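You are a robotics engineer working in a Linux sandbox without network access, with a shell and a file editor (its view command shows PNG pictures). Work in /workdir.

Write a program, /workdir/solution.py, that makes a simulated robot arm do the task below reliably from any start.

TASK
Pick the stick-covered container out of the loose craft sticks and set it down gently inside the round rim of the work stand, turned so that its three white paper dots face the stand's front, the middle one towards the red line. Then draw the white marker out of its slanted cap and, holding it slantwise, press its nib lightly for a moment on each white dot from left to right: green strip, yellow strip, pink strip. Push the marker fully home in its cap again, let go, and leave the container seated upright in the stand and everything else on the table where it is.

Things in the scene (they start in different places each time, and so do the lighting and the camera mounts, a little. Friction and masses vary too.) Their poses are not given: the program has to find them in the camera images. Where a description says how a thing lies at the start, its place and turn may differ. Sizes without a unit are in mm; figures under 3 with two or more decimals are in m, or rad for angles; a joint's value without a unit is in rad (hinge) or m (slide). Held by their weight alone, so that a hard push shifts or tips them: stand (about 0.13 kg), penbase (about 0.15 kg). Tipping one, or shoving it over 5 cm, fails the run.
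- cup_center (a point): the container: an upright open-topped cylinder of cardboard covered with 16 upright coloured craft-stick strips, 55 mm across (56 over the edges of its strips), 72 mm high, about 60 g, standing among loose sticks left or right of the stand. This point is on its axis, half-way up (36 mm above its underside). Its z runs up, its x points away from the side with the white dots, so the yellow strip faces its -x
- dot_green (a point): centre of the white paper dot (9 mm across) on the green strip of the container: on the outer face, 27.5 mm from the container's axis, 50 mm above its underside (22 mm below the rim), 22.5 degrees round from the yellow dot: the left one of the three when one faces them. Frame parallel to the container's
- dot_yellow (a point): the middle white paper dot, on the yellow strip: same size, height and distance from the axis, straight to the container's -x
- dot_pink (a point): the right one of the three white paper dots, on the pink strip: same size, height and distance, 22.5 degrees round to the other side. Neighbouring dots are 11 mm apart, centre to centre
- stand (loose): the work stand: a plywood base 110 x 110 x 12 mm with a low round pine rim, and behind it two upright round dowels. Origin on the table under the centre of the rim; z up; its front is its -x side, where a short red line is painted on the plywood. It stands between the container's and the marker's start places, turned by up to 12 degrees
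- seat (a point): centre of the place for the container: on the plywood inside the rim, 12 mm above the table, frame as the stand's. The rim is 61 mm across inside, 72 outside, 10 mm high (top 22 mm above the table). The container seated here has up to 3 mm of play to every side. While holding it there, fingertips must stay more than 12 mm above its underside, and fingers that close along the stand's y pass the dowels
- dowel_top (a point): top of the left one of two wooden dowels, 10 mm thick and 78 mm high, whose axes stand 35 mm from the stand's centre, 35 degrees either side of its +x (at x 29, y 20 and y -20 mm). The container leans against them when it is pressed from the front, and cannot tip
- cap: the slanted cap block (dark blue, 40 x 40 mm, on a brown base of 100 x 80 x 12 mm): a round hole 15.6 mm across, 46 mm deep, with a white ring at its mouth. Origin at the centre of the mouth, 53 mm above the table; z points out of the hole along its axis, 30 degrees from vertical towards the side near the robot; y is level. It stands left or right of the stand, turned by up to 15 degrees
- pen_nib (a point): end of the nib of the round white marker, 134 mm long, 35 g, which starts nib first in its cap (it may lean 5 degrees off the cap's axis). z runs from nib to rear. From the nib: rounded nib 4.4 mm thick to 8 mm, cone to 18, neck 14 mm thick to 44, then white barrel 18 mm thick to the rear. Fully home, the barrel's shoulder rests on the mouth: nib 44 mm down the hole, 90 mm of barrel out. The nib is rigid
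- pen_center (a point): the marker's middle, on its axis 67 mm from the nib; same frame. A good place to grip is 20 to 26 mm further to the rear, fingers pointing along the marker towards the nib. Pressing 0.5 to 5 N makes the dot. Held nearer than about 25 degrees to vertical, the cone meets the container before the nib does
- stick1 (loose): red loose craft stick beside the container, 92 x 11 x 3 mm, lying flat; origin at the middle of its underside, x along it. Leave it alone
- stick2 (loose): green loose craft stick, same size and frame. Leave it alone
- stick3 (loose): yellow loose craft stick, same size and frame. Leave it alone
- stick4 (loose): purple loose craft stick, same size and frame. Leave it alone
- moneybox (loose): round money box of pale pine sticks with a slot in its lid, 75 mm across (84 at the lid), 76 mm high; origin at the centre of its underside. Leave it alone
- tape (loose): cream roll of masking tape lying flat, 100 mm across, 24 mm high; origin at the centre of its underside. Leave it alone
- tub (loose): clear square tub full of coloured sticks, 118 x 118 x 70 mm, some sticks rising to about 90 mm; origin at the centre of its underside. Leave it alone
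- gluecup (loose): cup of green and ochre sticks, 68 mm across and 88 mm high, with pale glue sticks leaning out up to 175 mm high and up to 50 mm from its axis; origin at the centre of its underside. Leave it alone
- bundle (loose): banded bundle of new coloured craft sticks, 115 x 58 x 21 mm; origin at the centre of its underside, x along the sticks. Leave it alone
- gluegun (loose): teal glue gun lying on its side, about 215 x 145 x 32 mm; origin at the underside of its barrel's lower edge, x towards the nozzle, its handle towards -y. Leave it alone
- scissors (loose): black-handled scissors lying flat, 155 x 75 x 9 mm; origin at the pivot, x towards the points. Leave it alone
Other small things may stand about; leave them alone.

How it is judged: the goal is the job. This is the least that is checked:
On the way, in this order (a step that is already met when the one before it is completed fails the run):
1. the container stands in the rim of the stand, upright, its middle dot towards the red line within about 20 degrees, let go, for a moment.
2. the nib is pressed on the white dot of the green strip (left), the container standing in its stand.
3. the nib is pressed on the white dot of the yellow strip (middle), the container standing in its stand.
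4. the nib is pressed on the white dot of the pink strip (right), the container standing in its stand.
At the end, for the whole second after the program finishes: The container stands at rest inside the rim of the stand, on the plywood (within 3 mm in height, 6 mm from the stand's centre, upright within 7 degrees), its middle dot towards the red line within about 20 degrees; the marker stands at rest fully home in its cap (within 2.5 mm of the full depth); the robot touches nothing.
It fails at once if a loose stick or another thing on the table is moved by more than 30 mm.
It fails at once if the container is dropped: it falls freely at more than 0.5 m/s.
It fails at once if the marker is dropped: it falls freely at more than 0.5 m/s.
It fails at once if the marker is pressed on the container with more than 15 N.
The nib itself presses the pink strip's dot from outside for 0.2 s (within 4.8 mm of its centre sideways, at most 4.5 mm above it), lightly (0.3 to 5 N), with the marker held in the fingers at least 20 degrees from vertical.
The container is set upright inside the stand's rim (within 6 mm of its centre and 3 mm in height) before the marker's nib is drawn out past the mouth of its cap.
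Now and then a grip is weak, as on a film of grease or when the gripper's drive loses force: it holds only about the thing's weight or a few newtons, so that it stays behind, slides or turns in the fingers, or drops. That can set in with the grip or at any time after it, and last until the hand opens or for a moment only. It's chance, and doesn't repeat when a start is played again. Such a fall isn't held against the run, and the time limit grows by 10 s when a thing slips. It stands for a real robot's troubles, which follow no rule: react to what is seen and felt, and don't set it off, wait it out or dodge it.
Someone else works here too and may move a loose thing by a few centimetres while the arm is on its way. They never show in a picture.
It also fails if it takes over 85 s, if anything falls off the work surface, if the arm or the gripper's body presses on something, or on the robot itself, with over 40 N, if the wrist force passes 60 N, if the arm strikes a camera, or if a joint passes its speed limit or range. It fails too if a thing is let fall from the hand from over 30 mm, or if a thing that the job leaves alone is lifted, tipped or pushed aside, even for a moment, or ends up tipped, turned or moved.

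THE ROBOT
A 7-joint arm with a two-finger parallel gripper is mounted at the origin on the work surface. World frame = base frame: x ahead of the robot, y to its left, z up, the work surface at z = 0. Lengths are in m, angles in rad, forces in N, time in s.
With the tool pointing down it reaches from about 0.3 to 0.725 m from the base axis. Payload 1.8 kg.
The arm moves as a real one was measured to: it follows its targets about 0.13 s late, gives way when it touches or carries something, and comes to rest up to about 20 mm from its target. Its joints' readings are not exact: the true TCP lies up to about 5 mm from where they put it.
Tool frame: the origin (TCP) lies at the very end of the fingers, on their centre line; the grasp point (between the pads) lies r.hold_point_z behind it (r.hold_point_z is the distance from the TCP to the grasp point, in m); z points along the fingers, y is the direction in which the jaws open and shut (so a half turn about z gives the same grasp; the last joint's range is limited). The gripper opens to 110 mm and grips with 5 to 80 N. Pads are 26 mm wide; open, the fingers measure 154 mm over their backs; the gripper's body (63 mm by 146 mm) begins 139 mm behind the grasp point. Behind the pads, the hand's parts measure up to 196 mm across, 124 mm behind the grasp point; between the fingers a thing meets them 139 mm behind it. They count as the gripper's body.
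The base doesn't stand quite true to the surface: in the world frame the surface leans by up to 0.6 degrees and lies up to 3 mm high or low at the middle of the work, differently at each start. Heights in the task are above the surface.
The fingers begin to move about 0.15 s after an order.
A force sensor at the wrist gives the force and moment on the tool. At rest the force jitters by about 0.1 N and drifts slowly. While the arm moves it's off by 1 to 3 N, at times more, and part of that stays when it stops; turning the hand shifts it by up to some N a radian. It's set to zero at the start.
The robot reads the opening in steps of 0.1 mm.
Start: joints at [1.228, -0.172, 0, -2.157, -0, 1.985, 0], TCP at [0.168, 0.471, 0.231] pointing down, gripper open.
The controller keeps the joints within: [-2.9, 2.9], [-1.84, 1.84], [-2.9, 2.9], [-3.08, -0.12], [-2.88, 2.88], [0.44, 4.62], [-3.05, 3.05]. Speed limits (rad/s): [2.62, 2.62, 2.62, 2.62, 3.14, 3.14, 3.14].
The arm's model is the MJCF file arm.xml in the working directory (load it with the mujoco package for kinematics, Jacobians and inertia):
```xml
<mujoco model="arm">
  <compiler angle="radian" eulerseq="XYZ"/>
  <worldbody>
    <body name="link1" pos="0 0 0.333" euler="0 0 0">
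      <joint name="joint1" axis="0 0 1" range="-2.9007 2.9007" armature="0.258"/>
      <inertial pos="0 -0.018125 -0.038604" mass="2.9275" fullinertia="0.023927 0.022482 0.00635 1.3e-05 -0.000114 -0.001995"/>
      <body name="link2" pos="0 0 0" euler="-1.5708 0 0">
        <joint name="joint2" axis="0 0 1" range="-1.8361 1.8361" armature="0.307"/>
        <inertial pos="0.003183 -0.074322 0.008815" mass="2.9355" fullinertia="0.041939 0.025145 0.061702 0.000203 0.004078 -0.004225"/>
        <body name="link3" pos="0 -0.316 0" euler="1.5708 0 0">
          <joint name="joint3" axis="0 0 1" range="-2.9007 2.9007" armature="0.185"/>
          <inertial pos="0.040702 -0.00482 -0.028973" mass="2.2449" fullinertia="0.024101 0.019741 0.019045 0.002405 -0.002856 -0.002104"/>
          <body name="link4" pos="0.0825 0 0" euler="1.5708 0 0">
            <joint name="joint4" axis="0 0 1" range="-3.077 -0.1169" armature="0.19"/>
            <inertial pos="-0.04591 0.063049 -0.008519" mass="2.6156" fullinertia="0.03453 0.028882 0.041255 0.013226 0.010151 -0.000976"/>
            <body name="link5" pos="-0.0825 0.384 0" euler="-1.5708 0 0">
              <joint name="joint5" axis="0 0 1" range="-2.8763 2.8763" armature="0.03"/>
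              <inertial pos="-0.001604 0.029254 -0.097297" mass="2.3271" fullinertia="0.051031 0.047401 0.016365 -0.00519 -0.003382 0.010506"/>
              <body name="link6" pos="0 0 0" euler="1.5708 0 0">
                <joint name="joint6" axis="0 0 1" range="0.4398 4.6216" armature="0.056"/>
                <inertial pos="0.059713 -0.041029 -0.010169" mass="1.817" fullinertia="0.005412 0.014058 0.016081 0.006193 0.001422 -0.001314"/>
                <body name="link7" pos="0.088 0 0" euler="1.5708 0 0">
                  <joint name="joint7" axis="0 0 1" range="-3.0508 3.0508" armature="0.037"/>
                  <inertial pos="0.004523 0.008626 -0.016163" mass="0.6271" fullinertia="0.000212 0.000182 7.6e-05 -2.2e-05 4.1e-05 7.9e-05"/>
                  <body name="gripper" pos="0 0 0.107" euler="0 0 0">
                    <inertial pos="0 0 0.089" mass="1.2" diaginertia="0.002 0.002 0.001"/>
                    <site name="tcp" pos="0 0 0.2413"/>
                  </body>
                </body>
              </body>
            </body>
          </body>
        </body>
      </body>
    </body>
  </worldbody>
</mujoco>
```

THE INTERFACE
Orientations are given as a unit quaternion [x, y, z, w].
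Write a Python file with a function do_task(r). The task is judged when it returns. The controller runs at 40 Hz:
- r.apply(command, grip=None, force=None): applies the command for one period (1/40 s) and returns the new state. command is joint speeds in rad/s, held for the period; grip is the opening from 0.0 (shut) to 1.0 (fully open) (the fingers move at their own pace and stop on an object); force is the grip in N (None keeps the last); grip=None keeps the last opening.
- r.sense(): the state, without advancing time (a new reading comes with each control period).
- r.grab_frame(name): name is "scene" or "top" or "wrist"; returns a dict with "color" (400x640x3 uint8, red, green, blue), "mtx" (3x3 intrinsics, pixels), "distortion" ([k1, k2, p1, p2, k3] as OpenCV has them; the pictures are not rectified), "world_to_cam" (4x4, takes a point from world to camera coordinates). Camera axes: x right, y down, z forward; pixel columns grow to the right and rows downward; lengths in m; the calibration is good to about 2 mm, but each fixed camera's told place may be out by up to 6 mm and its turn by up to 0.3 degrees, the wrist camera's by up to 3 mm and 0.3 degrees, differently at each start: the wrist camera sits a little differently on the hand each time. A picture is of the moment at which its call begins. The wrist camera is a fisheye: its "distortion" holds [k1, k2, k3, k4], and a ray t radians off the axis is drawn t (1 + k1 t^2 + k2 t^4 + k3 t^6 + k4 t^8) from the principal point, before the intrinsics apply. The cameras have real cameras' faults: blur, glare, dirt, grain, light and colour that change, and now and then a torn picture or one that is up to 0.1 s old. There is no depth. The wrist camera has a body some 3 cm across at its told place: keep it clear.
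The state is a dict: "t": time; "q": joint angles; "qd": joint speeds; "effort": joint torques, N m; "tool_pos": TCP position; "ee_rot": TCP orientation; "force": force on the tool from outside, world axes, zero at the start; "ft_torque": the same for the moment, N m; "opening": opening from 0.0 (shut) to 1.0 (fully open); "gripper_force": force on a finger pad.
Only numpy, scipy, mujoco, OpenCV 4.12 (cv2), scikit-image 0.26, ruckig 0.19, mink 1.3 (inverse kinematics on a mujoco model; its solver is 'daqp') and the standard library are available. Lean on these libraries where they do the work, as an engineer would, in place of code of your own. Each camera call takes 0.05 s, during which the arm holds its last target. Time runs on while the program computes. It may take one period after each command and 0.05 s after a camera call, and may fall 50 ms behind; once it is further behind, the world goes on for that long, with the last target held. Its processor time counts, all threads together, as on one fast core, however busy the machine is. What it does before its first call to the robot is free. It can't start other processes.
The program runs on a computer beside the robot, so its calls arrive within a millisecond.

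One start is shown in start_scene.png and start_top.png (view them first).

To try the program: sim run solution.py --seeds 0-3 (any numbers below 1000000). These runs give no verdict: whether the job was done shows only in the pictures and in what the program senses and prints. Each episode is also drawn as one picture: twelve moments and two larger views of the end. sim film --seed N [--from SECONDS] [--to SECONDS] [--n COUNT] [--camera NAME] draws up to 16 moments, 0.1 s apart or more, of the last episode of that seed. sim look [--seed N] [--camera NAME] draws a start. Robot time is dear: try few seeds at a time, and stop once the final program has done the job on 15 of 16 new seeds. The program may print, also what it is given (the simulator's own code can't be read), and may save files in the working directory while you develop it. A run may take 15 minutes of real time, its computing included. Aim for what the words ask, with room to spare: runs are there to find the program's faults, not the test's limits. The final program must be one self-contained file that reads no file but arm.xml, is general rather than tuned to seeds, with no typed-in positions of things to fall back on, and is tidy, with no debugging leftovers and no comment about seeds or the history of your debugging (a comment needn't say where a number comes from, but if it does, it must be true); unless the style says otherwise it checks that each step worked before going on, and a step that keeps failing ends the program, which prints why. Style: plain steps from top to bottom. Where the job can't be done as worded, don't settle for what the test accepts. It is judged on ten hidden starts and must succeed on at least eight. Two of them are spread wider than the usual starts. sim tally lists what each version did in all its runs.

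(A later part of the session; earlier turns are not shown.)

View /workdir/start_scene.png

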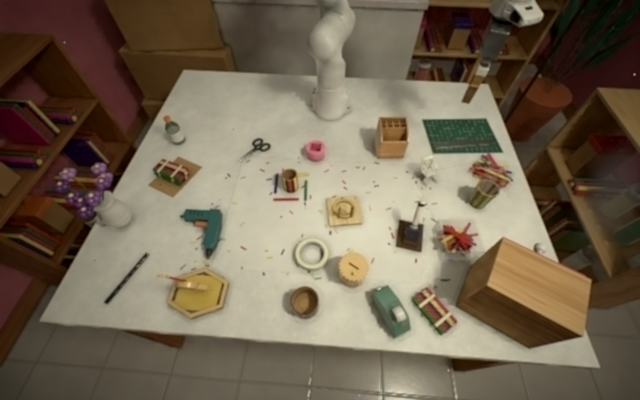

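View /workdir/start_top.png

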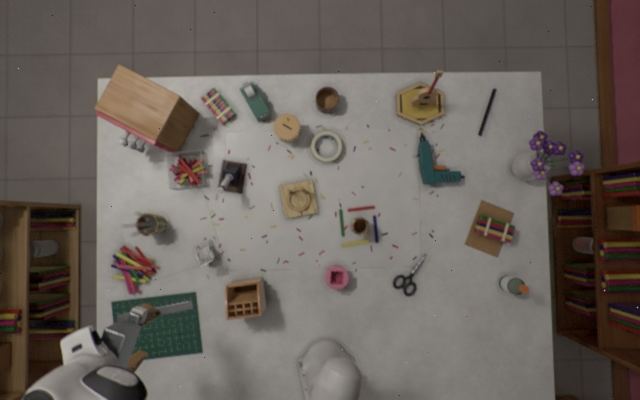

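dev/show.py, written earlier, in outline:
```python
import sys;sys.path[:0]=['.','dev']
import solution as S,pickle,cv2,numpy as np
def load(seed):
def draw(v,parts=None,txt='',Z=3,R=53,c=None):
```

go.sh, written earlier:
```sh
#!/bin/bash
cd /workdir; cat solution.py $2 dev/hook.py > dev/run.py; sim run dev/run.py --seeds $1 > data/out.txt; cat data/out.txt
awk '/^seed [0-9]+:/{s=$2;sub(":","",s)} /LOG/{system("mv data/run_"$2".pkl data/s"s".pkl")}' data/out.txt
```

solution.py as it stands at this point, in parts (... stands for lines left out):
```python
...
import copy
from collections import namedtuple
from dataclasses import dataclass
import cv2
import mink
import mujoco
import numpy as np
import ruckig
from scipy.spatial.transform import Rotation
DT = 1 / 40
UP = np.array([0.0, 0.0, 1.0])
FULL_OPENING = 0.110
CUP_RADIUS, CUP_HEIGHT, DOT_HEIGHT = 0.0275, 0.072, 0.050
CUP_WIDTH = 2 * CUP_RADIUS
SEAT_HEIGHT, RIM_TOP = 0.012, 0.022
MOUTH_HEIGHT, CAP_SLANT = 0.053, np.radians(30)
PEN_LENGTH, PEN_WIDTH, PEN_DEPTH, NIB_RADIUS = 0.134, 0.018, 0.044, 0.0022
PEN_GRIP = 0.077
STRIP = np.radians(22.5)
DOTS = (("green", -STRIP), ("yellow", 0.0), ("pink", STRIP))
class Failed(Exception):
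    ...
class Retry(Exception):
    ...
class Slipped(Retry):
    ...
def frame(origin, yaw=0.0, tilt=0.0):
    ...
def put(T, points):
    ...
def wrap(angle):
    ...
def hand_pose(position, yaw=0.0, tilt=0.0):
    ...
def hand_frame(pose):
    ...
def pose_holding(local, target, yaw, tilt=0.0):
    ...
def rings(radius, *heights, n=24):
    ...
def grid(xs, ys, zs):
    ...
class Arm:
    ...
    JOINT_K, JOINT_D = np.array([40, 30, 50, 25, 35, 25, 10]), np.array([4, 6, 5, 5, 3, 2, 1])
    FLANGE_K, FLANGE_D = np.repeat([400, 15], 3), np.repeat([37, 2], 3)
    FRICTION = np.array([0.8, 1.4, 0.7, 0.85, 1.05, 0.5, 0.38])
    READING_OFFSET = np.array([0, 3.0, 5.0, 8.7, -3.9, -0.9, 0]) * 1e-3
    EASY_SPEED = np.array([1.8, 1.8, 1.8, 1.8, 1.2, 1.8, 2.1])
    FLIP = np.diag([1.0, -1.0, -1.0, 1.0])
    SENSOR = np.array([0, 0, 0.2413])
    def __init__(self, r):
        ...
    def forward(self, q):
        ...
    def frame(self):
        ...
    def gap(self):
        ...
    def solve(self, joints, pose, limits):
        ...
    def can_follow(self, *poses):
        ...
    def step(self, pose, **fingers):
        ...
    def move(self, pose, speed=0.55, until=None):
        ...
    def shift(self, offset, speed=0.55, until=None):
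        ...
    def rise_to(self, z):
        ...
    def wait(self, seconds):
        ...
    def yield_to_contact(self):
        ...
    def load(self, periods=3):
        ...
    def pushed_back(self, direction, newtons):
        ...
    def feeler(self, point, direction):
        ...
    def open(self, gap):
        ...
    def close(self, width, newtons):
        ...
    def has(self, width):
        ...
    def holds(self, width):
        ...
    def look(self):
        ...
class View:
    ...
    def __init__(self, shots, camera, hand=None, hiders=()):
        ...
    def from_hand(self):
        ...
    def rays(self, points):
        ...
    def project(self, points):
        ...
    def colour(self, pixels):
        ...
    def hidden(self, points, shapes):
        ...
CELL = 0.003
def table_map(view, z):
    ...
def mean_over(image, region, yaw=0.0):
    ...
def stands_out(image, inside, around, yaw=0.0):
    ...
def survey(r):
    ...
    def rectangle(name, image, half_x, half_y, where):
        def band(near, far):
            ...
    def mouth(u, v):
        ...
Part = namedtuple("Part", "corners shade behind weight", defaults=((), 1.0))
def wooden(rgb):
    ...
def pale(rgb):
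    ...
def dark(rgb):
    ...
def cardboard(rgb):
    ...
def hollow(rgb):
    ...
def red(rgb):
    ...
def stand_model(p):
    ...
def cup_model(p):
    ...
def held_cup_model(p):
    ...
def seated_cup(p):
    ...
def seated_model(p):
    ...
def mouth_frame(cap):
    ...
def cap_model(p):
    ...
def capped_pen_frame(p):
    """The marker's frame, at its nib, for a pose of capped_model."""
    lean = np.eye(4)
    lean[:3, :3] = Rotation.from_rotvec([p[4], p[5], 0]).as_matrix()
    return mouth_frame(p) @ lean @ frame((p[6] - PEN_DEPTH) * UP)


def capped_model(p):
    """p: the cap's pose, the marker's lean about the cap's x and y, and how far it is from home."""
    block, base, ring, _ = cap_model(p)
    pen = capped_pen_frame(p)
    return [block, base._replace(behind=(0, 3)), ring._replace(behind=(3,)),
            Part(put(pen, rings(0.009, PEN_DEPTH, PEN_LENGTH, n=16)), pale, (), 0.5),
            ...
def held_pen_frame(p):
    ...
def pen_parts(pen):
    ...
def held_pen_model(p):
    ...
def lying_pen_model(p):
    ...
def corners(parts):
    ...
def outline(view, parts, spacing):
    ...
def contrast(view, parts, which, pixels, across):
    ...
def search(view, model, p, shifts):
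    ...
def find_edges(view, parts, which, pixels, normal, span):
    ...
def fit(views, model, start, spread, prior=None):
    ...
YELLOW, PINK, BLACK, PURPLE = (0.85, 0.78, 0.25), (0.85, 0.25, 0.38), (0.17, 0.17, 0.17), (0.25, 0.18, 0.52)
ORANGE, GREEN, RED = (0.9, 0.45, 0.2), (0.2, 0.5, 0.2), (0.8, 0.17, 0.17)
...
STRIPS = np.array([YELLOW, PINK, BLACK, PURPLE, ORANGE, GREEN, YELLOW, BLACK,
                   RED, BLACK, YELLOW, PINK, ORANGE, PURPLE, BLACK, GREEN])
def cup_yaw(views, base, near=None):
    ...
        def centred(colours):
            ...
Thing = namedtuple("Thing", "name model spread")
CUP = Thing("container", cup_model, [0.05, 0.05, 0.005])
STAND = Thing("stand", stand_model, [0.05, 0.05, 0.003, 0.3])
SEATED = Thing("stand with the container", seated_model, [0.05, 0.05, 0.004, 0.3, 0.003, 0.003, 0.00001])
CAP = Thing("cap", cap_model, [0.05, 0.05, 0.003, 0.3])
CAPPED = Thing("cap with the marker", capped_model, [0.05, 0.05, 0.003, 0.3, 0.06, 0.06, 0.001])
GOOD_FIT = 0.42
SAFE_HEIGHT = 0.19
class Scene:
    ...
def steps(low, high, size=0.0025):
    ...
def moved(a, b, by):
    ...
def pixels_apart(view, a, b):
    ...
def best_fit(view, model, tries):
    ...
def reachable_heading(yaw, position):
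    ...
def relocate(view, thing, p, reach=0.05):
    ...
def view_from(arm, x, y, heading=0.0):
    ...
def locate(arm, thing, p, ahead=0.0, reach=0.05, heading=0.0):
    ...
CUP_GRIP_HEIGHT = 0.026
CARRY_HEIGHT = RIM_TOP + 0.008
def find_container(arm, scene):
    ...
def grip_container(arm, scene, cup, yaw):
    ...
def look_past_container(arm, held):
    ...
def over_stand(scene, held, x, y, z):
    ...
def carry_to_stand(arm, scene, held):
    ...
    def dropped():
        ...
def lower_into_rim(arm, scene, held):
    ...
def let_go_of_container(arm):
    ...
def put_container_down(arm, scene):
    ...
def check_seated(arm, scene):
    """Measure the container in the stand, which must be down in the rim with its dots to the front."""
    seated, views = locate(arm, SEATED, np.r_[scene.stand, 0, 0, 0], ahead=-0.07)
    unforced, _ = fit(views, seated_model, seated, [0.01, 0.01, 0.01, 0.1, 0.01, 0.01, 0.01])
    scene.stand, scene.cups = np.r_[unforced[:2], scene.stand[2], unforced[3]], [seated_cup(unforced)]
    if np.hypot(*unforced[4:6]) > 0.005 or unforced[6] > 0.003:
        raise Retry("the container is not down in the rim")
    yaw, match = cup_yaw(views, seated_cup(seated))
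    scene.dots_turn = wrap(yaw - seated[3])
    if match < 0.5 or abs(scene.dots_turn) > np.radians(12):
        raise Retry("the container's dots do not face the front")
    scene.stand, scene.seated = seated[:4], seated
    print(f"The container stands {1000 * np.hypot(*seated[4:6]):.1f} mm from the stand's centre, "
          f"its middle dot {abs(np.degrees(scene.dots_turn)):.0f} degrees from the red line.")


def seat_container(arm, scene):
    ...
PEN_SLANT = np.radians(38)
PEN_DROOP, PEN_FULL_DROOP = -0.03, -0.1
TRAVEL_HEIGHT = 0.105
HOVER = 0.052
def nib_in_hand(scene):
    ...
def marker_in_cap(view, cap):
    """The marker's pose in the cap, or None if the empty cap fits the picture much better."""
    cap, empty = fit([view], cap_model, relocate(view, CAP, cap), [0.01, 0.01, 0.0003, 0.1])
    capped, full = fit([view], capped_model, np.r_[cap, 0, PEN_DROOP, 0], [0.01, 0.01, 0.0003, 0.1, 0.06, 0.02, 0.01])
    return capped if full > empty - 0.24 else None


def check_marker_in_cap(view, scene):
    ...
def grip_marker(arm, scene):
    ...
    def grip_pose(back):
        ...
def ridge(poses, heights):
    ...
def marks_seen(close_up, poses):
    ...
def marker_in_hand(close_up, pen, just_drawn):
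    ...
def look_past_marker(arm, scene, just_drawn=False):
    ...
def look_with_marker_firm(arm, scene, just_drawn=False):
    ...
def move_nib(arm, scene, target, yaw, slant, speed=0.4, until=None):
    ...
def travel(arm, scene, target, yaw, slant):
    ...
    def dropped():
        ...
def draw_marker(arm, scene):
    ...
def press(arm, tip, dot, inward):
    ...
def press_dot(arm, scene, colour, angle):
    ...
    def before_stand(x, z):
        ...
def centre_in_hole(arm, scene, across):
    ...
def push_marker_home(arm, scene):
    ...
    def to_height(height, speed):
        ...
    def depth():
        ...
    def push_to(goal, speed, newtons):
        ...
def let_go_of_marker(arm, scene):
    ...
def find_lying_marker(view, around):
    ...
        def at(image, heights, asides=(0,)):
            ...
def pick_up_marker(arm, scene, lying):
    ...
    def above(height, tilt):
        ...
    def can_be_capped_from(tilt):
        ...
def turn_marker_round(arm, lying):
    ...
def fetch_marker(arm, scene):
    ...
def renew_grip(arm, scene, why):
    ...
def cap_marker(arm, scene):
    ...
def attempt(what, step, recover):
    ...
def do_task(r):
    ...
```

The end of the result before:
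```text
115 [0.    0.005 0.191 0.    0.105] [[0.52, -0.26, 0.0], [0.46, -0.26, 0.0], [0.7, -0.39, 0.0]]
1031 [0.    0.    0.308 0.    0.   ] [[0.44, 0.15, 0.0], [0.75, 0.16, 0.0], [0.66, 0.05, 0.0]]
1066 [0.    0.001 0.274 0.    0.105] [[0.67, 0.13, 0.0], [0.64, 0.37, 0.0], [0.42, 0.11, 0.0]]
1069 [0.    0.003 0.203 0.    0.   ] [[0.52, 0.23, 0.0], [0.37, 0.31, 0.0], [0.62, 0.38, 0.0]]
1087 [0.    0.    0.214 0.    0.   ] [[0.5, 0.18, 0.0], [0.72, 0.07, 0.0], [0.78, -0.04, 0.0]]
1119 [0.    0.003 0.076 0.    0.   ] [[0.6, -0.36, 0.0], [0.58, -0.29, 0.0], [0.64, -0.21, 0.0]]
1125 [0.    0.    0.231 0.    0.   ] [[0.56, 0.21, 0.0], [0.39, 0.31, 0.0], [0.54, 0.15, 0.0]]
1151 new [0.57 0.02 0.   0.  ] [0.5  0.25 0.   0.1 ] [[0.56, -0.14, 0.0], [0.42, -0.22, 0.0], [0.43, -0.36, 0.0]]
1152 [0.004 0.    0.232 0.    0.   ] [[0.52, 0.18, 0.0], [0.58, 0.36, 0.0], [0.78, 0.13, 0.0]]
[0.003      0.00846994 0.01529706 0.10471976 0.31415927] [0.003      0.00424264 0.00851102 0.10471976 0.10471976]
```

```bash
cd /workdir && for s in 115 1038 1119 1151; do sim run solution.py --seeds $s; done
```

```text
seed 115: ran (45.42 s, 0.37 s of it while the program computed)
  peaks (forces smoothed over 0.04 s; joint_speed as a share of its limit): {'wrist_N': 4.45, 'joint_speed': 0.57}
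  printed:
    The container stands 0.6 mm from the stand's centre, its middle dot 1 degrees from the red line.
    Pressed the green strip's dot with 0.66 N.
    Pressed the yellow strip's dot with 0.63 N.
    Pressed the pink strip's dot with 0.61 N.
    The marker is home in its cap, pushed 45.5 mm deep.
    Done.
seed 115 drawn, picture: /workdir/pics/film_56_115.png
1 run
seed 1038: ran (45.58 s, 0.28 s of it while the program computed)
  peaks (forces smoothed over 0.04 s; joint_speed as a share of its limit): {'wrist_N': 4.51, 'joint_speed': 0.69}
  printed:
    The container stands 0.8 mm from the stand's centre, its middle dot 1 degrees from the red line.
    Pressed the green strip's dot with 0.71 N.
    Pressed the yellow strip's dot with 0.86 N.
    Pressed the pink strip's dot with 0.83 N.
    The marker is home in its cap, pushed 44.8 mm deep.
    Done.
seed 1038 drawn, picture: /workdir/pics/film_57_1038.png
1 run
seed 1119: ran (47.29 s, 0.34 s of it while the program computed)
  peaks (forces smoothed over 0.04 s; joint_speed as a share of its limit): {'wrist_N': 4.43, 'joint_speed': 0.67}; upsets: ['stand was moved 29 mm at 2.2 s']
  printed:
    The container stands 1.3 mm from the stand's centre, its middle dot 0 degrees from the red line.
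    Pressed the green strip's dot with 0.67 N.
    Pressed the yellow strip's dot with 0.70 N.
    Pressed the pink strip's dot with 0.69 N.
    The marker is home in its cap, pushed 44.8 mm deep.
    Done.
seed 1119 drawn, picture: /workdir/pics/film_58_1119.png
1 run
seed 1151: ran (44.94 s, 0.32 s of it while the program computed)
  peaks (forces smoothed over 0.04 s; joint_speed as a share of its limit): {'wrist_N': 3.95, 'joint_speed': 0.63}; upsets: ['stand was moved 32 mm at 2.0 s']
  printed:
    The container stands 0.8 mm from the stand's centre, its middle dot 0 degrees from the red line.
    Pressed the green strip's dot with 0.66 N.
    Pressed the yellow strip's dot with 0.68 N.
    Pressed the pink strip's dot with 0.67 N.
    The marker is home in its cap, pushed 44.8 mm deep.
    Done.
seed 1151 drawn, picture: /workdir/pics/film_59_1151.png
1 run
```

View /workdir/pics/film_57_1038.png

```bash
cd /workdir && md5sum solution.py; sim run solution.py --seeds 116-119; sim tally | tail -8
```

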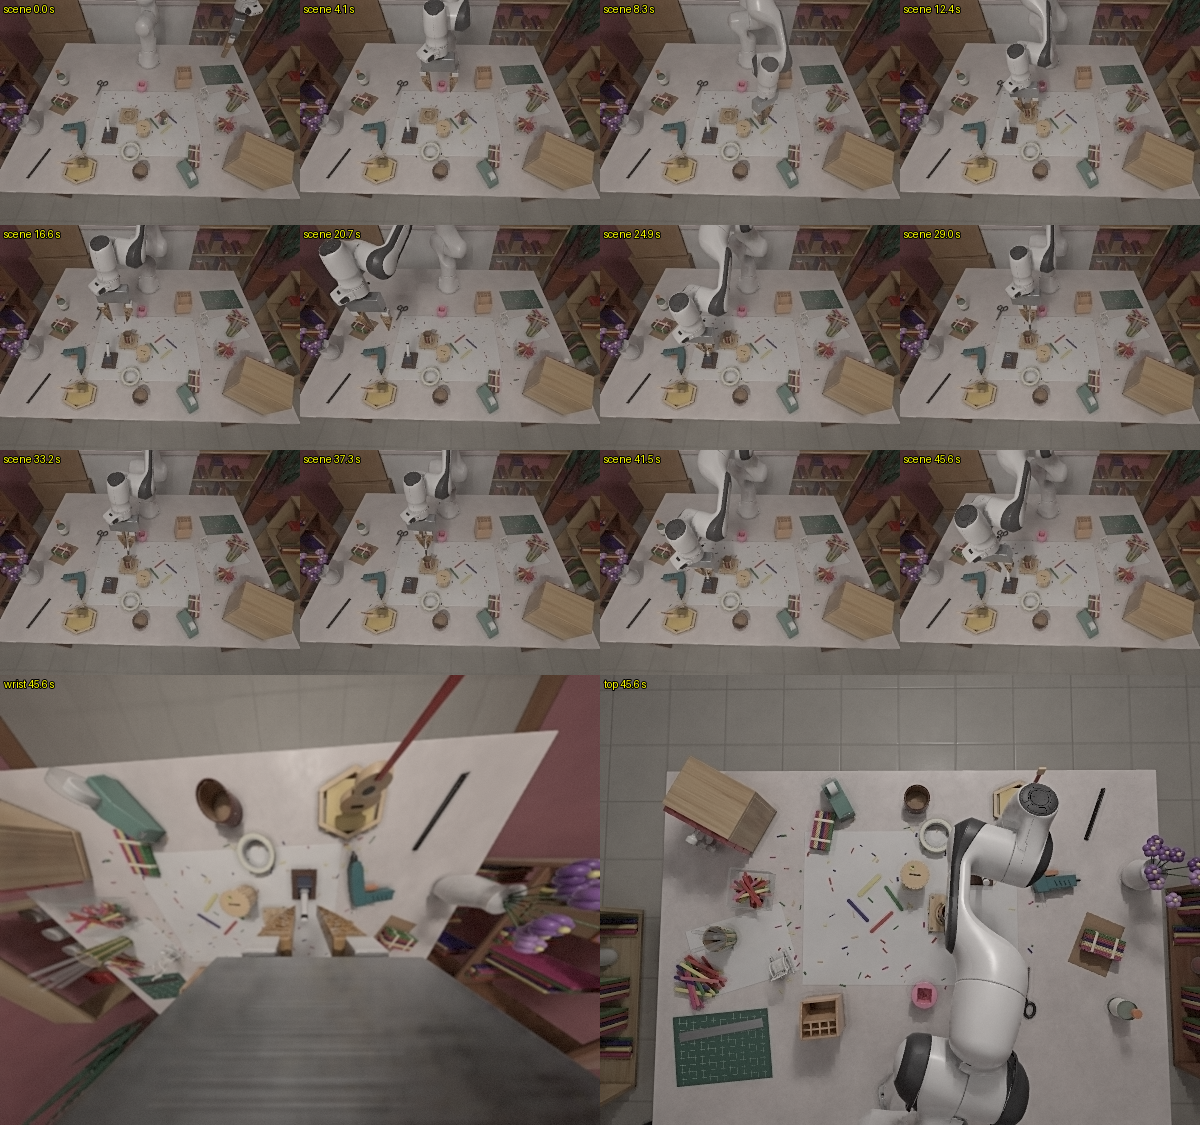

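```text
a9e45b3b161913a95c228bae2cc9cdc7  solution.py
seed 116: ran (46.34 s, 0.42 s of it while the program computed)
  peaks (forces smoothed over 0.04 s; joint_speed as a share of its limit): {'wrist_N': 4.43, 'joint_speed': 0.57}
  printed:
    The container stands 0.8 mm from the stand's centre, its middle dot 2 degrees from the red line.
    Pressed the green strip's dot with 0.66 N.
    Pressed the yellow strip's dot with 0.64 N.
    Pressed the pink strip's dot with 0.66 N.
    The marker is home in its cap, pushed 46.4 mm deep.
    Done.
seed 117: ran (44.48 s, 0.51 s of it while the program computed)
  peaks (forces smoothed over 0.04 s; joint_speed as a share of its limit): {'wrist_N': 4.17, 'joint_speed': 0.71}; upsets: ['stand was moved 29 mm at 5.0 s']
  printed:
    The container stands 0.7 mm from the stand's centre, its middle dot 2 degrees from the red line.
    Pressed the green strip's dot with 0.69 N.
    Pressed the yellow strip's dot with 0.64 N.
    Pressed the pink strip's dot with 0.73 N.
    The marker is home in its cap, pushed 43.2 mm deep.
    Done.
seed 118: ran (46.89 s, 0.49 s of it while the program computed)
  peaks (forces smoothed over 0.04 s; joint_speed as a share of its limit): {'wrist_N': 4.48, 'joint_speed': 0.69}; upsets: ['stand was moved 15 mm at 2.2 s']
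  printed:
    The container stands 0.1 mm from the stand's centre, its middle dot 1 degrees from the red line.
    Pressed the green strip's dot with 0.61 N.
    Pressed the yellow strip's dot with 0.64 N.
    Pressed the pink strip's dot with 0.63 N.
    The marker is home in its cap, pushed 45.7 mm deep.
    Done.
seed 119: ran (45.04 s, 0.49 s of it while the program computed)
  peaks (forces smoothed over 0.04 s; joint_speed as a share of its limit): {'wrist_N': 4.56, 'joint_speed': 0.48}; upsets: ['stand was moved 27 mm at 9.0 s']
  printed:
    The container stands 0.5 mm from the stand's centre, its middle dot 1 degrees from the red line.
    Pressed the green strip's dot with 0.68 N.
    Pressed the yellow strip's dot with 0.68 N.
    Pressed the pink strip's dot with 0.66 N.
    The marker is home in its cap, pushed 45.3 mm deep.
    Done.
seed 116 drawn, picture: /workdir/pics/film_63_116.png
seed 117 drawn, picture: /workdir/pics/film_63_117.png
seed 118 drawn, picture: /workdir/pics/film_63_118.png
seed 119 drawn, picture: /workdir/pics/film_63_119.png
4 run
version 21, solution.py: 4 runs, on seeds 100-103; peak wrist force 4 N, highest fall 0 mm, largest shift of a thing to be left alone 0 mm
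version 22, dev/run.py: 1 runs, on seeds 100; peak wrist force 4 N, highest fall 0 mm, largest shift of a thing to be left alone 0 mm
version 23, solution.py: 2 runs, on seeds 100-101; peak wrist force 6 N, highest fall 0 mm, largest shift of a thing to be left alone 0 mm
version 24, solution.py: 8 runs, on seeds 104-111; peak wrist force 5 N, highest fall 0 mm, largest shift of a thing to be left alone 0 mm
version 25, dev/run.py: 1 runs, on seeds 108; peak wrist force 5 N, highest fall 0 mm, largest shift of a thing to be left alone 0 mm
version 26, solution.py: 5 runs, on seeds 108,112-115; peak wrist force 5 N, highest fall 0 mm, largest shift of a thing to be left alone 0 mm
version 27, dev/run.py: 1 runs, on seeds 115; peak wrist force 4 N, highest fall 0 mm, largest shift of a thing to be left alone 0 mm
version 28, solution.py as it stands: 8 runs, on seeds 115-119,1038,1119,1151; peak wrist force 5 N, highest fall 0 mm, largest shift of a thing to be left alone 0 mm
```

```bash
cd /workdir && sim run solution.py --seeds 120-124
```

```text
seed 120: ran (61.26 s, 0.41 s of it while the program computed)
  peaks (forces smoothed over 0.04 s; joint_speed as a share of its limit): {'wrist_N': 4.55, 'joint_speed': 0.64}
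  printed:
    seating the container: the container is not down in the rim
    The container stands 0.8 mm from the stand's centre, its middle dot 1 degrees from the red line.
    Pressed the green strip's dot with 0.78 N.
    Pressed the yellow strip's dot with 0.85 N.
    Pressed the pink strip's dot with 0.81 N.
    The marker is home in its cap, pushed 44.7 mm deep.
    Done.
seed 121: ran (44.6 s, 0.6 s of it while the program computed)
  peaks (forces smoothed over 0.04 s; joint_speed as a share of its limit): {'wrist_N': 4.45, 'joint_speed': 0.65}; upsets: ['stand was moved 15 mm at 5.1 s']
  printed:
    The container stands 0.3 mm from the stand's centre, its middle dot 0 degrees from the red line.
    Pressed the green strip's dot with 0.64 N.
    Pressed the yellow strip's dot with 0.76 N.
    Pressed the pink strip's dot with 0.73 N.
    The marker is home in its cap, pushed 44.7 mm deep.
    Done.
seed 122: ran (43.83 s, 0.42 s of it while the program computed)
  peaks (forces smoothed over 0.04 s; joint_speed as a share of its limit): {'wrist_N': 4.47, 'joint_speed': 0.54}; upsets: ['stand was moved 25 mm at 5.7 s']
  printed:
    The container stands 1.0 mm from the stand's centre, its middle dot 1 degrees from the red line.
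    Pressed the green strip's dot with 0.72 N.
    Pressed the yellow strip's dot with 0.67 N.
    Pressed the pink strip's dot with 0.74 N.
    The marker is home in its cap, pushed 45.6 mm deep.
    Done.
seed 123: ran (44.84 s, 0.44 s of it while the program computed)
  peaks (forces smoothed over 0.04 s; joint_speed as a share of its limit): {'wrist_N': 4.51, 'joint_speed': 0.54}; upsets: ['stand was moved 18 mm at 2.0 s']
  printed:
    The container stands 0.4 mm from the stand's centre, its middle dot 1 degrees from the red line.
    Pressed the green strip's dot with 0.73 N.
    Pressed the yellow strip's dot with 0.74 N.
    Pressed the pink strip's dot with 0.76 N.
    The marker is home in its cap, pushed 45.2 mm deep.
    Done.
seed 124: ran (45.81 s, 0.33 s of it while the program computed)
  peaks (forces smoothed over 0.04 s; joint_speed as a share of its limit): {'wrist_N': 4.55, 'joint_speed': 0.58}
  printed:
    The container stands 0.3 mm from the stand's centre, its middle dot 1 degrees from the red line.
    Pressed the green strip's dot with 0.70 N.
    Pressed the yellow strip's dot with 0.83 N.
    Pressed the pink strip's dot with 0.71 N.
    The marker is home in its cap, pushed 45.7 mm deep.
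    Done.
seed 120 drawn, picture: /workdir/pics/film_68_120.png
seed 121 drawn, picture: /workdir/pics/film_68_121.png
seed 122 drawn, picture: /workdir/pics/film_68_122.png
seed 123 drawn, picture: /workdir/pics/film_68_123.png
seed 124 drawn, picture: /workdir/pics/film_68_124.png
5 run
```

```bash
cd /workdir && sim film --seed 120 --from 10 --to 25 --n 16 --camera wrist
```

```text
picture: /workdir/pics/part_1_120.png
```

View /workdir/pics/part_1_120.png

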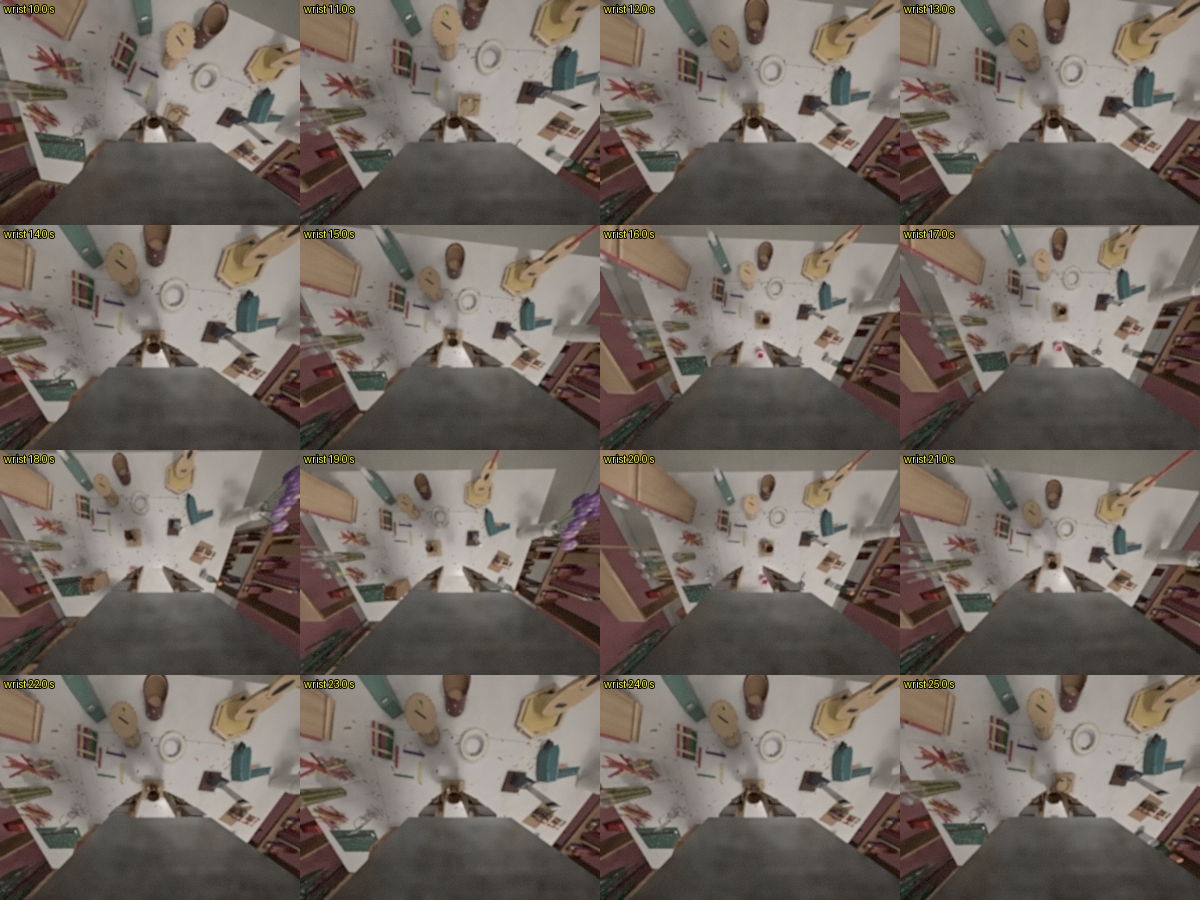

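```bash
cd /workdir && echo "TMAX=18.6" > dev/x.py; dev/go.sh 120 dev/x.py | grep -v '^      \+\(File\|~\|\^\|arm\.\|ret\|self\)' | head -12; python - <<'E'
import sys;sys.path[:0]=['.','dev']
from show import *
L=load(120);T=[]
for f in L['fits']:
    if f['model']=='seated_model':
        print(f['views'],f['p'],round(f['q'],2))
f=[f for f in L['fits'] if f['model']=='seated_model'][-1]
sheet([draw(L['V'][i],S.seated_model(f['p']),'',Z=8,R=42) for i in f['views']],2)
E
```

View /workdir/data/m.png

```text
seed 120: ran (19.91 s, 0.18 s of it while the program computed)
  peaks (forces smoothed over 0.04 s; joint_speed as a share of its limit): {'wrist_N': 4.16, 'joint_speed': 0.57}
  printed:
      yaw 84 match 0.80 [ 0.6289  0.1729 -0.0063]
      t7.8 held [-0.0007  0.     -0.0263  0.0004 -0.0224] -0.0021
      down at [ 0.5279 -0.0384 -0.0054]
      stand [ 0.5278 -0.0386 -0.0043  0.0661]
    seating the container: the container is not down in the rim
    Traceback (most recent call last):
[8] [ 0.5276 -0.0371 -0.0043  0.0701  0.0004 -0.0018  0.    ] 0.9
[9] [ 0.5284 -0.0398 -0.0043  0.0655  0.0008  0.0003  0.    ] 0.85
[8, 9] [ 0.5282 -0.0388 -0.0061  0.0713  0.0005 -0.0005  0.    ] 0.78
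[8, 9] [ 0.5287 -0.0384 -0.0082  0.0698 -0.0001 -0.0008  0.0031] 0.8
```

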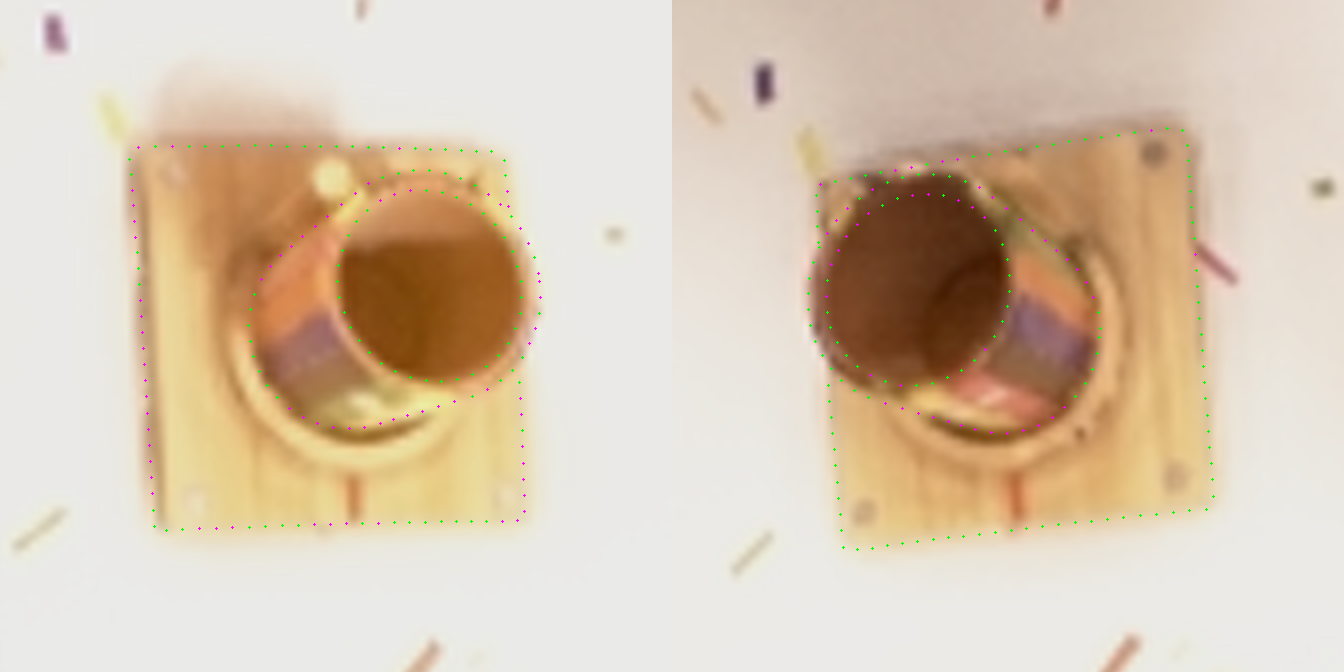

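```bash
cd /workdir && python - <<'E'
exec(open('dev/ed.py').read())
rep('''    if np.hypot(*unforced[4:6]) > 0.005 or unforced[6] > 0.003:
''','''    aside, raised = np.hypot(*unforced[4:6]), unforced[6]
    if aside > 0.005 or aside + raised > 0.007:  # caught on the rim, it is both
''')
save()
E
cat > dev/t_cap.py <<'E'
import sys;sys.path[:0]=['.','dev']
from show import *
from solution import *
def d(view,cap):
    cap, empty = fit([view], cap_model, relocate(view, CAP, cap), [0.01, 0.01, 0.0003, 0.1])
    capped, full = fit([view], capped_model, np.r_[cap, 0, PEN_DROOP, 0], [0.01, 0.01, 0.0003, 0.1, 0.06, 0.02, 0.01])
    return round(float(full-empty),2)
for s in [1,2,3,4,5,6,7,8,9,11,100,108]:
    L=load(s);F=[];E=[]
    b=[f for f in L['fits'] if f['model']=='capped_model' and len(f['views'])==2][0]['views'][1]+1
    for i,v in enumerate(L['V']):
        fs=[f for f in L['fits'] if f['views']==[i] and f['model'] in('capped_model','cap_model')]
        if not fs or i<b: continue
        cap=max(fs,key=lambda f:f['q'])['p'][:4];v.to_camera=fs[0]['cams'][0]
        if all(f['model']=='cap_model' for f in fs): v.hiders=v.hiders[:2];E.append(d(v,cap))
        elif v.hand[2,3]>.14: F.append(d(v,cap))
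    print(s,'full',F,'empty',E)
E
python dev/t_cap.py
```

```text
1 full [-0.08] empty [-0.38]
2 full [-0.08] empty [-0.38]
3 full [0.01] empty [-0.38]
4 full [-0.14] empty [-0.36, -0.4]
5 full [-0.07] empty [-0.37]
6 full [-0.11, -0.12] empty [-0.36, -0.36, -0.38, -0.35]
7 full [0.04] empty [-0.38]
8 full [-0.12] empty [-0.37]
9 full [-0.17] empty [-0.37]
11 full [-0.17] empty [-0.36, -0.43, -0.43]
100 full [-0.15, -0.15] empty [-0.4]
108 full [0.03, -0.1, -0.07, -0.06] empty [-0.35, -0.39, -0.37, -0.38]
```

```bash
cd /workdir && sed -i 's/full > empty - 0.24/full > empty - 0.29/' solution.py && awk 'length>120' solution.py; sed -n '/^def locate/,/^def grip_container/p;/^def check_seated/,/^def grip_marker/p;/^def centre_in_hole/,/^def find_lying/p;/^def cap_marker/,$p' solution.py
```

```bash
cd /workdir && sleep 1; grep -c 'empty - 0.29' solution.py && md5sum solution.py && sim run solution.py --seeds 125-128
```

```text
def locate(arm, thing, p, ahead=0.0, reach=0.05, heading=0.0):
    """A thing's pose from one view from either side, and those views."""
    # Far out to one side, the outer view comes first, so as to go down from the side with no tall things.
    side, views = np.copysign(1, p[1] if abs(p[1]) > 0.25 else arm.pose[1] - p[1]), []
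    for _ in range(4):
        views.append(view_from(arm, p[0] + ahead, p[1] + side * 0.12, heading))
        side = -side
        before, p = p, relocate(views[-1], thing, p, reach)
        if len(views) > 1 and not moved(before, p, 0.012):
            both, quality = fit(views[-2:], thing.model, (before + p) / 2, thing.spread)
            if quality > GOOD_FIT:
                return both, views[-2:]
    raise Retry(f"the views of the {thing.name} disagree")


# ---------------------------------------------------------------- the container

CUP_GRIP_HEIGHT = 0.026
CARRY_HEIGHT = RIM_TOP + 0.008


def find_container(arm, scene):
    """The container's place and yaw, from the first of its likely places at which it is recognised."""
    for place in scene.cups:
        try:
            cup, views = locate(arm, CUP, place, reach=0.07, heading=arm.pose[3] * (len(scene.cups) == 1))
        except Retry:
            continue
        yaw, match = cup_yaw(views, cup)
        if match < 0.7:  # if it leans, its strips lie aside of its top
            yaw, match = max((cup_yaw(views, cup + aside) for aside in [0, *rings(0.008, 0, n=6)]), key=lambda m: m[1])
        if match > 0.6:
            scene.cups = [cup]
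            return cup, yaw
    raise Retry("the container cannot be made out")


def grip_container(arm, scene, cup, yaw):
def check_seated(arm, scene):
    """Measure the container in the stand, which must be down in the rim with its dots to the front."""
    seated, views = locate(arm, SEATED, np.r_[scene.stand, 0, 0, 0], ahead=-0.07)
    unforced, _ = fit(views, seated_model, seated, [0.01, 0.01, 0.01, 0.1, 0.01, 0.01, 0.01])
    scene.stand, scene.cups = np.r_[unforced[:2], scene.stand[2], unforced[3]], [seated_cup(unforced)]
    aside, raised = np.hypot(*unforced[4:6]), unforced[6]
    if aside > 0.005 or aside + raised > 0.007:  # caught on the rim, it is both
        raise Retry("the container is not down in the rim")
    yaw, match = cup_yaw(views, seated_cup(seated))
    scene.dots_turn = wrap(yaw - seated[3])
    if match < 0.5 or abs(scene.dots_turn) > np.radians(12):
        raise Retry("the container's dots do not face the front")
    scene.stand, scene.seated = seated[:4], seated
    print(f"The container stands {1000 * np.hypot(*seated[4:6]):.1f} mm from the stand's centre, "
          f"its middle dot {abs(np.degrees(scene.dots_turn)):.0f} degrees from the red line.")


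def seat_container(arm, scene):
    """Take the container from where it stands and leave it in the rim, its dots to the front."""
    cup, yaw = find_container(arm, scene)
    if moved(cup, scene.stand, 0.08):
        scene.stand[2] = cup[2]
    held = grip_container(arm, scene, cup, yaw)
    scene.cup_may_lean = True
    held = carry_to_stand(arm, scene, held)
    lower_into_rim(arm, scene, held)
    let_go_of_container(arm)
    check_seated(arm, scene)


# ---------------------------------------------------------------- the marker

PEN_SLANT = np.radians(38)
PEN_DROOP, PEN_FULL_DROOP = -0.03, -0.1
TRAVEL_HEIGHT = 0.105
HOVER = 0.052


def nib_in_hand(scene):
    return held_pen_frame(scene.pen)[:3, 3]


def marker_in_cap(view, cap):
    """The marker's pose in the cap, or None if the empty cap fits the picture much better."""
    cap, empty = fit([view], cap_model, relocate(view, CAP, cap), [0.01, 0.01, 0.0003, 0.1])
    capped, full = fit([view], capped_model, np.r_[cap, 0, PEN_DROOP, 0], [0.01, 0.01, 0.0003, 0.1, 0.06, 0.02, 0.01])
    return capped if full > empty - 0.29 else None


def check_marker_in_cap(view, scene):
    capped = marker_in_cap(view, scene.cap)
    if capped is None:
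        scene.lying = np.r_[scene.cap[:2] - [0.07, 0], scene.cap[2] + PEN_WIDTH / 2]
        raise Retry("the marker is not in its cap")
    return capped


def grip_marker(arm, scene):
def centre_in_hole(arm, scene, across):
    """With the marker's cone loose in the hole, feel for the walls on either side and go midway."""
    arm.wait(0.35)
    walls, force = [], arm.feeler(nib_in_hand(scene), across)
    for side in (1, -1):
        arm.shift(side * 0.012 * across, 0.01, lambda: side * force() > 0.25)
        walls.append(arm.frame()[:3, 3] @ across)
    arm.shift((np.mean(walls) - arm.pose[:3] @ across) * across, 0.04)


def push_marker_home(arm, scene):
    """Bring the marker in the hand back into its cap, push it home and let go. Returns the depth felt."""
    def to_height(height, speed):
        move_nib(arm, scene, put(mouth_frame(scene.cap), height * UP), scene.cap[3], CAP_SLANT, speed)

    def depth():
        return -put(np.linalg.inv(mouth_frame(scene.cap)) @ arm.frame(), nib_in_hand(scene))[2]

    def push_to(goal, speed, newtons):
        inward = -mouth_frame(scene.cap)[:3, 2]
        arm.wait(0.15)
        stopped = arm.shift((goal - depth()) * inward, speed, arm.pushed_back(inward, newtons))
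        if stopped:
            arm.yield_to_contact()
        return stopped

    travel(arm, scene, put(mouth_frame(scene.cap), HOVER * UP), scene.cap[3], CAP_SLANT)
    for _ in range(3):
        view, slipped = look_past_marker(arm, scene)
        expected, scene.cap = scene.cap, relocate(view, CAP, scene.cap)
        if not slipped and not moved(scene.cap, expected, 0.003):
            break
        to_height(HOVER, 0.2)
    to_height(0.008, 0.14)
    if not arm.has(PEN_WIDTH):
        raise Slipped("the marker has left the fingers")

    x, y, outward = mouth_frame(scene.cap)[:3, :3].T
    for across in (x, y, x, None):  # where the marker catches, centre it in this direction and push again
        if not push_to(PEN_DEPTH - 0.006, 0.035, 3.5):
            push_to(PEN_DEPTH + 0.008, 0.01, 2.2)
        if 0.03 < depth() < PEN_DEPTH - 0.001:
            push_to(PEN_DEPTH + 0.003, 0.01, 3.0)
        reached = depth()
        if reached > 0.03:
            let_go_of_marker(arm, scene)
            return reached
        if across is None or reached < 0.004:
            break
        arm.shift(min(0.008, reached - 0.004) * outward, 0.05)
        centre_in_hole(arm, scene, across)
    if depth() < 0.004:
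        # The nib met the block's face, which shows where along the camera's line of sight it is.
        sight = nib_in_hand(scene) - arm.mount[:3, 3]
        scene.pen[:3] += sight * depth() / (arm.frame()[:3, :3] @ sight @ outward)
    arm.shift(outward * (depth() + HOVER), 0.07)
    raise Retry("the marker does not go into its cap")


def let_go_of_marker(arm, scene):
    scene.pen = None
    arm.open(0.045)
    arm.wait(0.35)
    arm.shift(np.clip(SAFE_HEIGHT - arm.pose[2], 0, 0.075) * UP, 0.2)


def find_lying_marker(view, around):
def cap_marker(arm, scene):
    """Push the marker home, let go of it, and look that it is all the way in."""
    if scene.pen is None:
        draw_marker(arm, scene)
    depth = push_marker_home(arm, scene)
    view = arm.look()
    capped = check_marker_in_cap(view, scene)
    # From the front a lean looks like standing proud, and a marker stuck on its way in leans all it can.
    leaning = np.r_[capped[:5], PEN_FULL_DROOP, 0]
    leaning, _ = fit([view], capped_model, capped, [0.01, 0.01, 0.0003, 0.1, 0.06, 0.002, 0.02], leaning)
    if leaning[6] > 0.0025:
        raise Retry("the marker is not fully home")
    print(f"The marker is home in its cap, pushed {1000 * depth:.1f} mm deep.")


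# ---------------------------------------------------------------- the job

def attempt(what, step, recover):
    """Try a step up to four times, putting things right in between."""
    why = None
    for _ in range(4):
        try:
            if why is not None:
                recover(why)
            return step()
        except Retry as failure:
            why = failure
            print(f"{what}: {why}")
    raise Failed(f"{what} keeps failing: {why}")


def do_task(r):
    arm = Arm(r)
    try:
        stand, cap, cups = attempt("surveying the table", lambda: survey(r), lambda why: arm.wait(0.5))
        scene = Scene(stand, cap, cups)
        arm.move(hand_pose([0.33, 0.30, 0.22], 0.6))  # swing in high, clear of the things at the side

        attempt("seating the container", lambda: seat_container(arm, scene),
                lambda why: put_container_down(arm, scene))
        for colour, angle in DOTS:
            attempt(f"pressing the {colour} dot", lambda: press_dot(arm, scene, colour, angle),
                    lambda why: renew_grip(arm, scene, why))
        attempt("capping the marker", lambda: cap_marker(arm, scene), lambda why: renew_grip(arm, scene, why))
        print("Done.")
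    except Failed as why:
        print(f"Stopped: {why}.")
```

```text
1
d6c0e2eeecd3f4ff42bf91636e919988  solution.py
seed 125: ran (44.65 s, 0.53 s of it while the program computed)
  peaks (forces smoothed over 0.04 s; joint_speed as a share of its limit): {'wrist_N': 4.42, 'joint_speed': 0.55}; upsets: ['stand was moved 32 mm at 2.0 s']
  printed:
    The container stands 0.3 mm from the stand's centre, its middle dot 1 degrees from the red line.
    Pressed the green strip's dot with 0.70 N.
    Pressed the yellow strip's dot with 0.68 N.
    Pressed the pink strip's dot with 0.71 N.
    The marker is home in its cap, pushed 45.9 mm deep.
    Done.
seed 126: ran (60.6 s, 0.35 s of it while the program computed)
  peaks (forces smoothed over 0.04 s; joint_speed as a share of its limit): {'wrist_N': 4.34, 'joint_speed': 0.79}; upsets: ['stand was moved 18 mm at 3.4 s']
  printed:
    The grip is weak: gripping again.
    The container stands 0.9 mm from the stand's centre, its middle dot 0 degrees from the red line.
    pressing the green dot: the marker has slipped
    Pressed the green strip's dot with 0.75 N.
    Pressed the yellow strip's dot with 0.70 N.
    Pressed the pink strip's dot with 0.71 N.
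    The marker is home in its cap, pushed 44.3 mm deep.
    Done.
seed 127: ran (47.13 s, 0.56 s of it while the program computed)
  peaks (forces smoothed over 0.04 s; joint_speed as a share of its limit): {'wrist_N': 4.49, 'joint_speed': 0.59}
  printed:
    The container stands 0.9 mm from the stand's centre, its middle dot 0 degrees from the red line.
    Pressed the green strip's dot with 0.69 N.
    Pressed the yellow strip's dot with 0.80 N.
    Pressed the pink strip's dot with 0.69 N.
    The marker is home in its cap, pushed 45.4 mm deep.
    Done.
seed 128: ran (47.21 s, 0.41 s of it while the program computed)
  peaks (forces smoothed over 0.04 s; joint_speed as a share of its limit): {'wrist_N': 4.62, 'joint_speed': 0.61}
  printed:
    The container stands 0.3 mm from the stand's centre, its middle dot 2 degrees from the red line.
    Pressed the green strip's dot with 0.73 N.
    Pressed the yellow strip's dot with 0.80 N.
    Pressed the pink strip's dot with 0.77 N.
    The marker is home in its cap, pushed 45.1 mm deep.
    Done.
seed 125 drawn, picture: /workdir/pics/film_73_125.png
seed 126 drawn, picture: /workdir/pics/film_73_126.png
seed 127 drawn, picture: /workdir/pics/film_73_127.png
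seed 128 drawn, picture: /workdir/pics/film_73_128.png
4 run
```

```bash
cd /workdir && sim run solution.py --seeds 129-132
```

```text
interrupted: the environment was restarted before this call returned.
```

Call bash:
```json
{"restart": true}
```

```bash
cd /workdir; md5sum solution.py; python -c "import ast;ast.parse(open('solution.py').read());print('ok')"; pgrep -af 'sim run'; ls -lt pics | head -6; timeout 30 sim tally | tail -5; ls -t /tmp/bash_jobs.*/ | head -3; grep -l 'seed 129' /tmp/bash_jobs.*/*/stdout 2>/dev/null | xargs -r cat
```

```text
d6c0e2eeecd3f4ff42bf91636e919988  solution.py
ok
total 188524
-rw-r--r-- 1 agent agent 1955508 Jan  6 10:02 film_73_128.png
-rw-r--r-- 1 agent agent 1788195 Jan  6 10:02 film_73_127.png
-rw-r--r-- 1 agent agent 1771262 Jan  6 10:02 film_73_126.png
-rw-r--r-- 1 agent agent 1899145 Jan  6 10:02 film_73_125.png
-rw-r--r-- 1 agent agent 1925041 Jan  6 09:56 film_69_120.png
version 26, solution.py: 5 runs, on seeds 108,112-115; peak wrist force 5 N, highest fall 0 mm, largest shift of a thing to be left alone 0 mm
version 27, dev/run.py: 1 runs, on seeds 115; peak wrist force 4 N, highest fall 0 mm, largest shift of a thing to be left alone 0 mm
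version 28, solution.py: 13 runs, on seeds 115-124,1038,1119,1151; peak wrist force 5 N, highest fall 0 mm, largest shift of a thing to be left alone 0 mm
version 29, dev/run.py: 1 runs, on seeds 120; peak wrist force 4 N, highest fall 0 mm, largest shift of a thing to be left alone 0 mm
version 30, solution.py as it stands: 8 runs, on seeds 125-132; peak wrist force 5 N, highest fall 0 mm, largest shift of a thing to be left alone 0 mm
af0a72c4d020
30e18040ef6f
```

```bash
cd /workdir && timeout 270 sim run solution.py --seeds 129-132 2>&1 | tee data/val1.txt
```

```text
seed 129: ran (46.21 s, 0.33 s of it while the program computed)
  peaks (forces smoothed over 0.04 s; joint_speed as a share of its limit): {'wrist_N': 4.35, 'joint_speed': 0.69}
  printed:
    The container stands 0.8 mm from the stand's centre, its middle dot 1 degrees from the red line.
    Pressed the green strip's dot with 0.75 N.
    Pressed the yellow strip's dot with 0.72 N.
    Pressed the pink strip's dot with 0.77 N.
    The marker is home in its cap, pushed 44.9 mm deep.
    Done.
seed 130: ran (44.92 s, 0.39 s of it while the program computed)
  peaks (forces smoothed over 0.04 s; joint_speed as a share of its limit): {'wrist_N': 4.46, 'joint_speed': 0.66}; upsets: ['stand was moved 34 mm at 4.2 s']
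  printed:
    The container stands 0.3 mm from the stand's centre, its middle dot 0 degrees from the red line.
    Pressed the green strip's dot with 0.68 N.
    Pressed the yellow strip's dot with 0.71 N.
    Pressed the pink strip's dot with 0.72 N.
    The marker is home in its cap, pushed 45.6 mm deep.
    Done.
```

```bash
cd /workdir && pgrep -af 'sim run'; timeout 330 sim run solution.py --seeds 131-132 2>&1 | tee data/val2.txt; timeout 20 sim tally | tail -1; md5sum solution.py
```

```text
seed 131: ran (45.01 s, 0.31 s of it while the program computed)
  peaks (forces smoothed over 0.04 s; joint_speed as a share of its limit): {'wrist_N': 4.43, 'joint_speed': 0.68}
  printed:
    The container stands 0.6 mm from the stand's centre, its middle dot 1 degrees from the red line.
    Pressed the green strip's dot with 0.68 N.
    Pressed the yellow strip's dot with 0.70 N.
    Pressed the pink strip's dot with 0.66 N.
    The marker is home in its cap, pushed 44.7 mm deep.
    Done.
seed 132: ran (68.76 s, 0.43 s of it while the program computed)
  peaks (forces smoothed over 0.04 s; joint_speed as a share of its limit): {'wrist_N': 4.05, 'joint_speed': 0.55}
  printed:
    The container stands 0.7 mm from the stand's centre, its middle dot 1 degrees from the red line.
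    pressing the green dot: the marker has slipped
    pressing the green dot: the marker has slipped
    Pressed the green strip's dot with 0.76 N.
    Pressed the yellow strip's dot with 0.68 N.
    Pressed the pink strip's dot with 0.71 N.
    The marker is home in its cap, pushed 44.7 mm deep.
    Done.
seed 131 drawn, picture: /workdir/pics/film_83_131.png
seed 132 drawn, picture: /workdir/pics/film_83_132.png
2 run
version 30, solution.py as it stands: 14 runs, on seeds 125-132; peak wrist force 5 N, highest fall 0 mm, largest shift of a thing to be left alone 0 mm
d6c0e2eeecd3f4ff42bf91636e919988  solution.py
```

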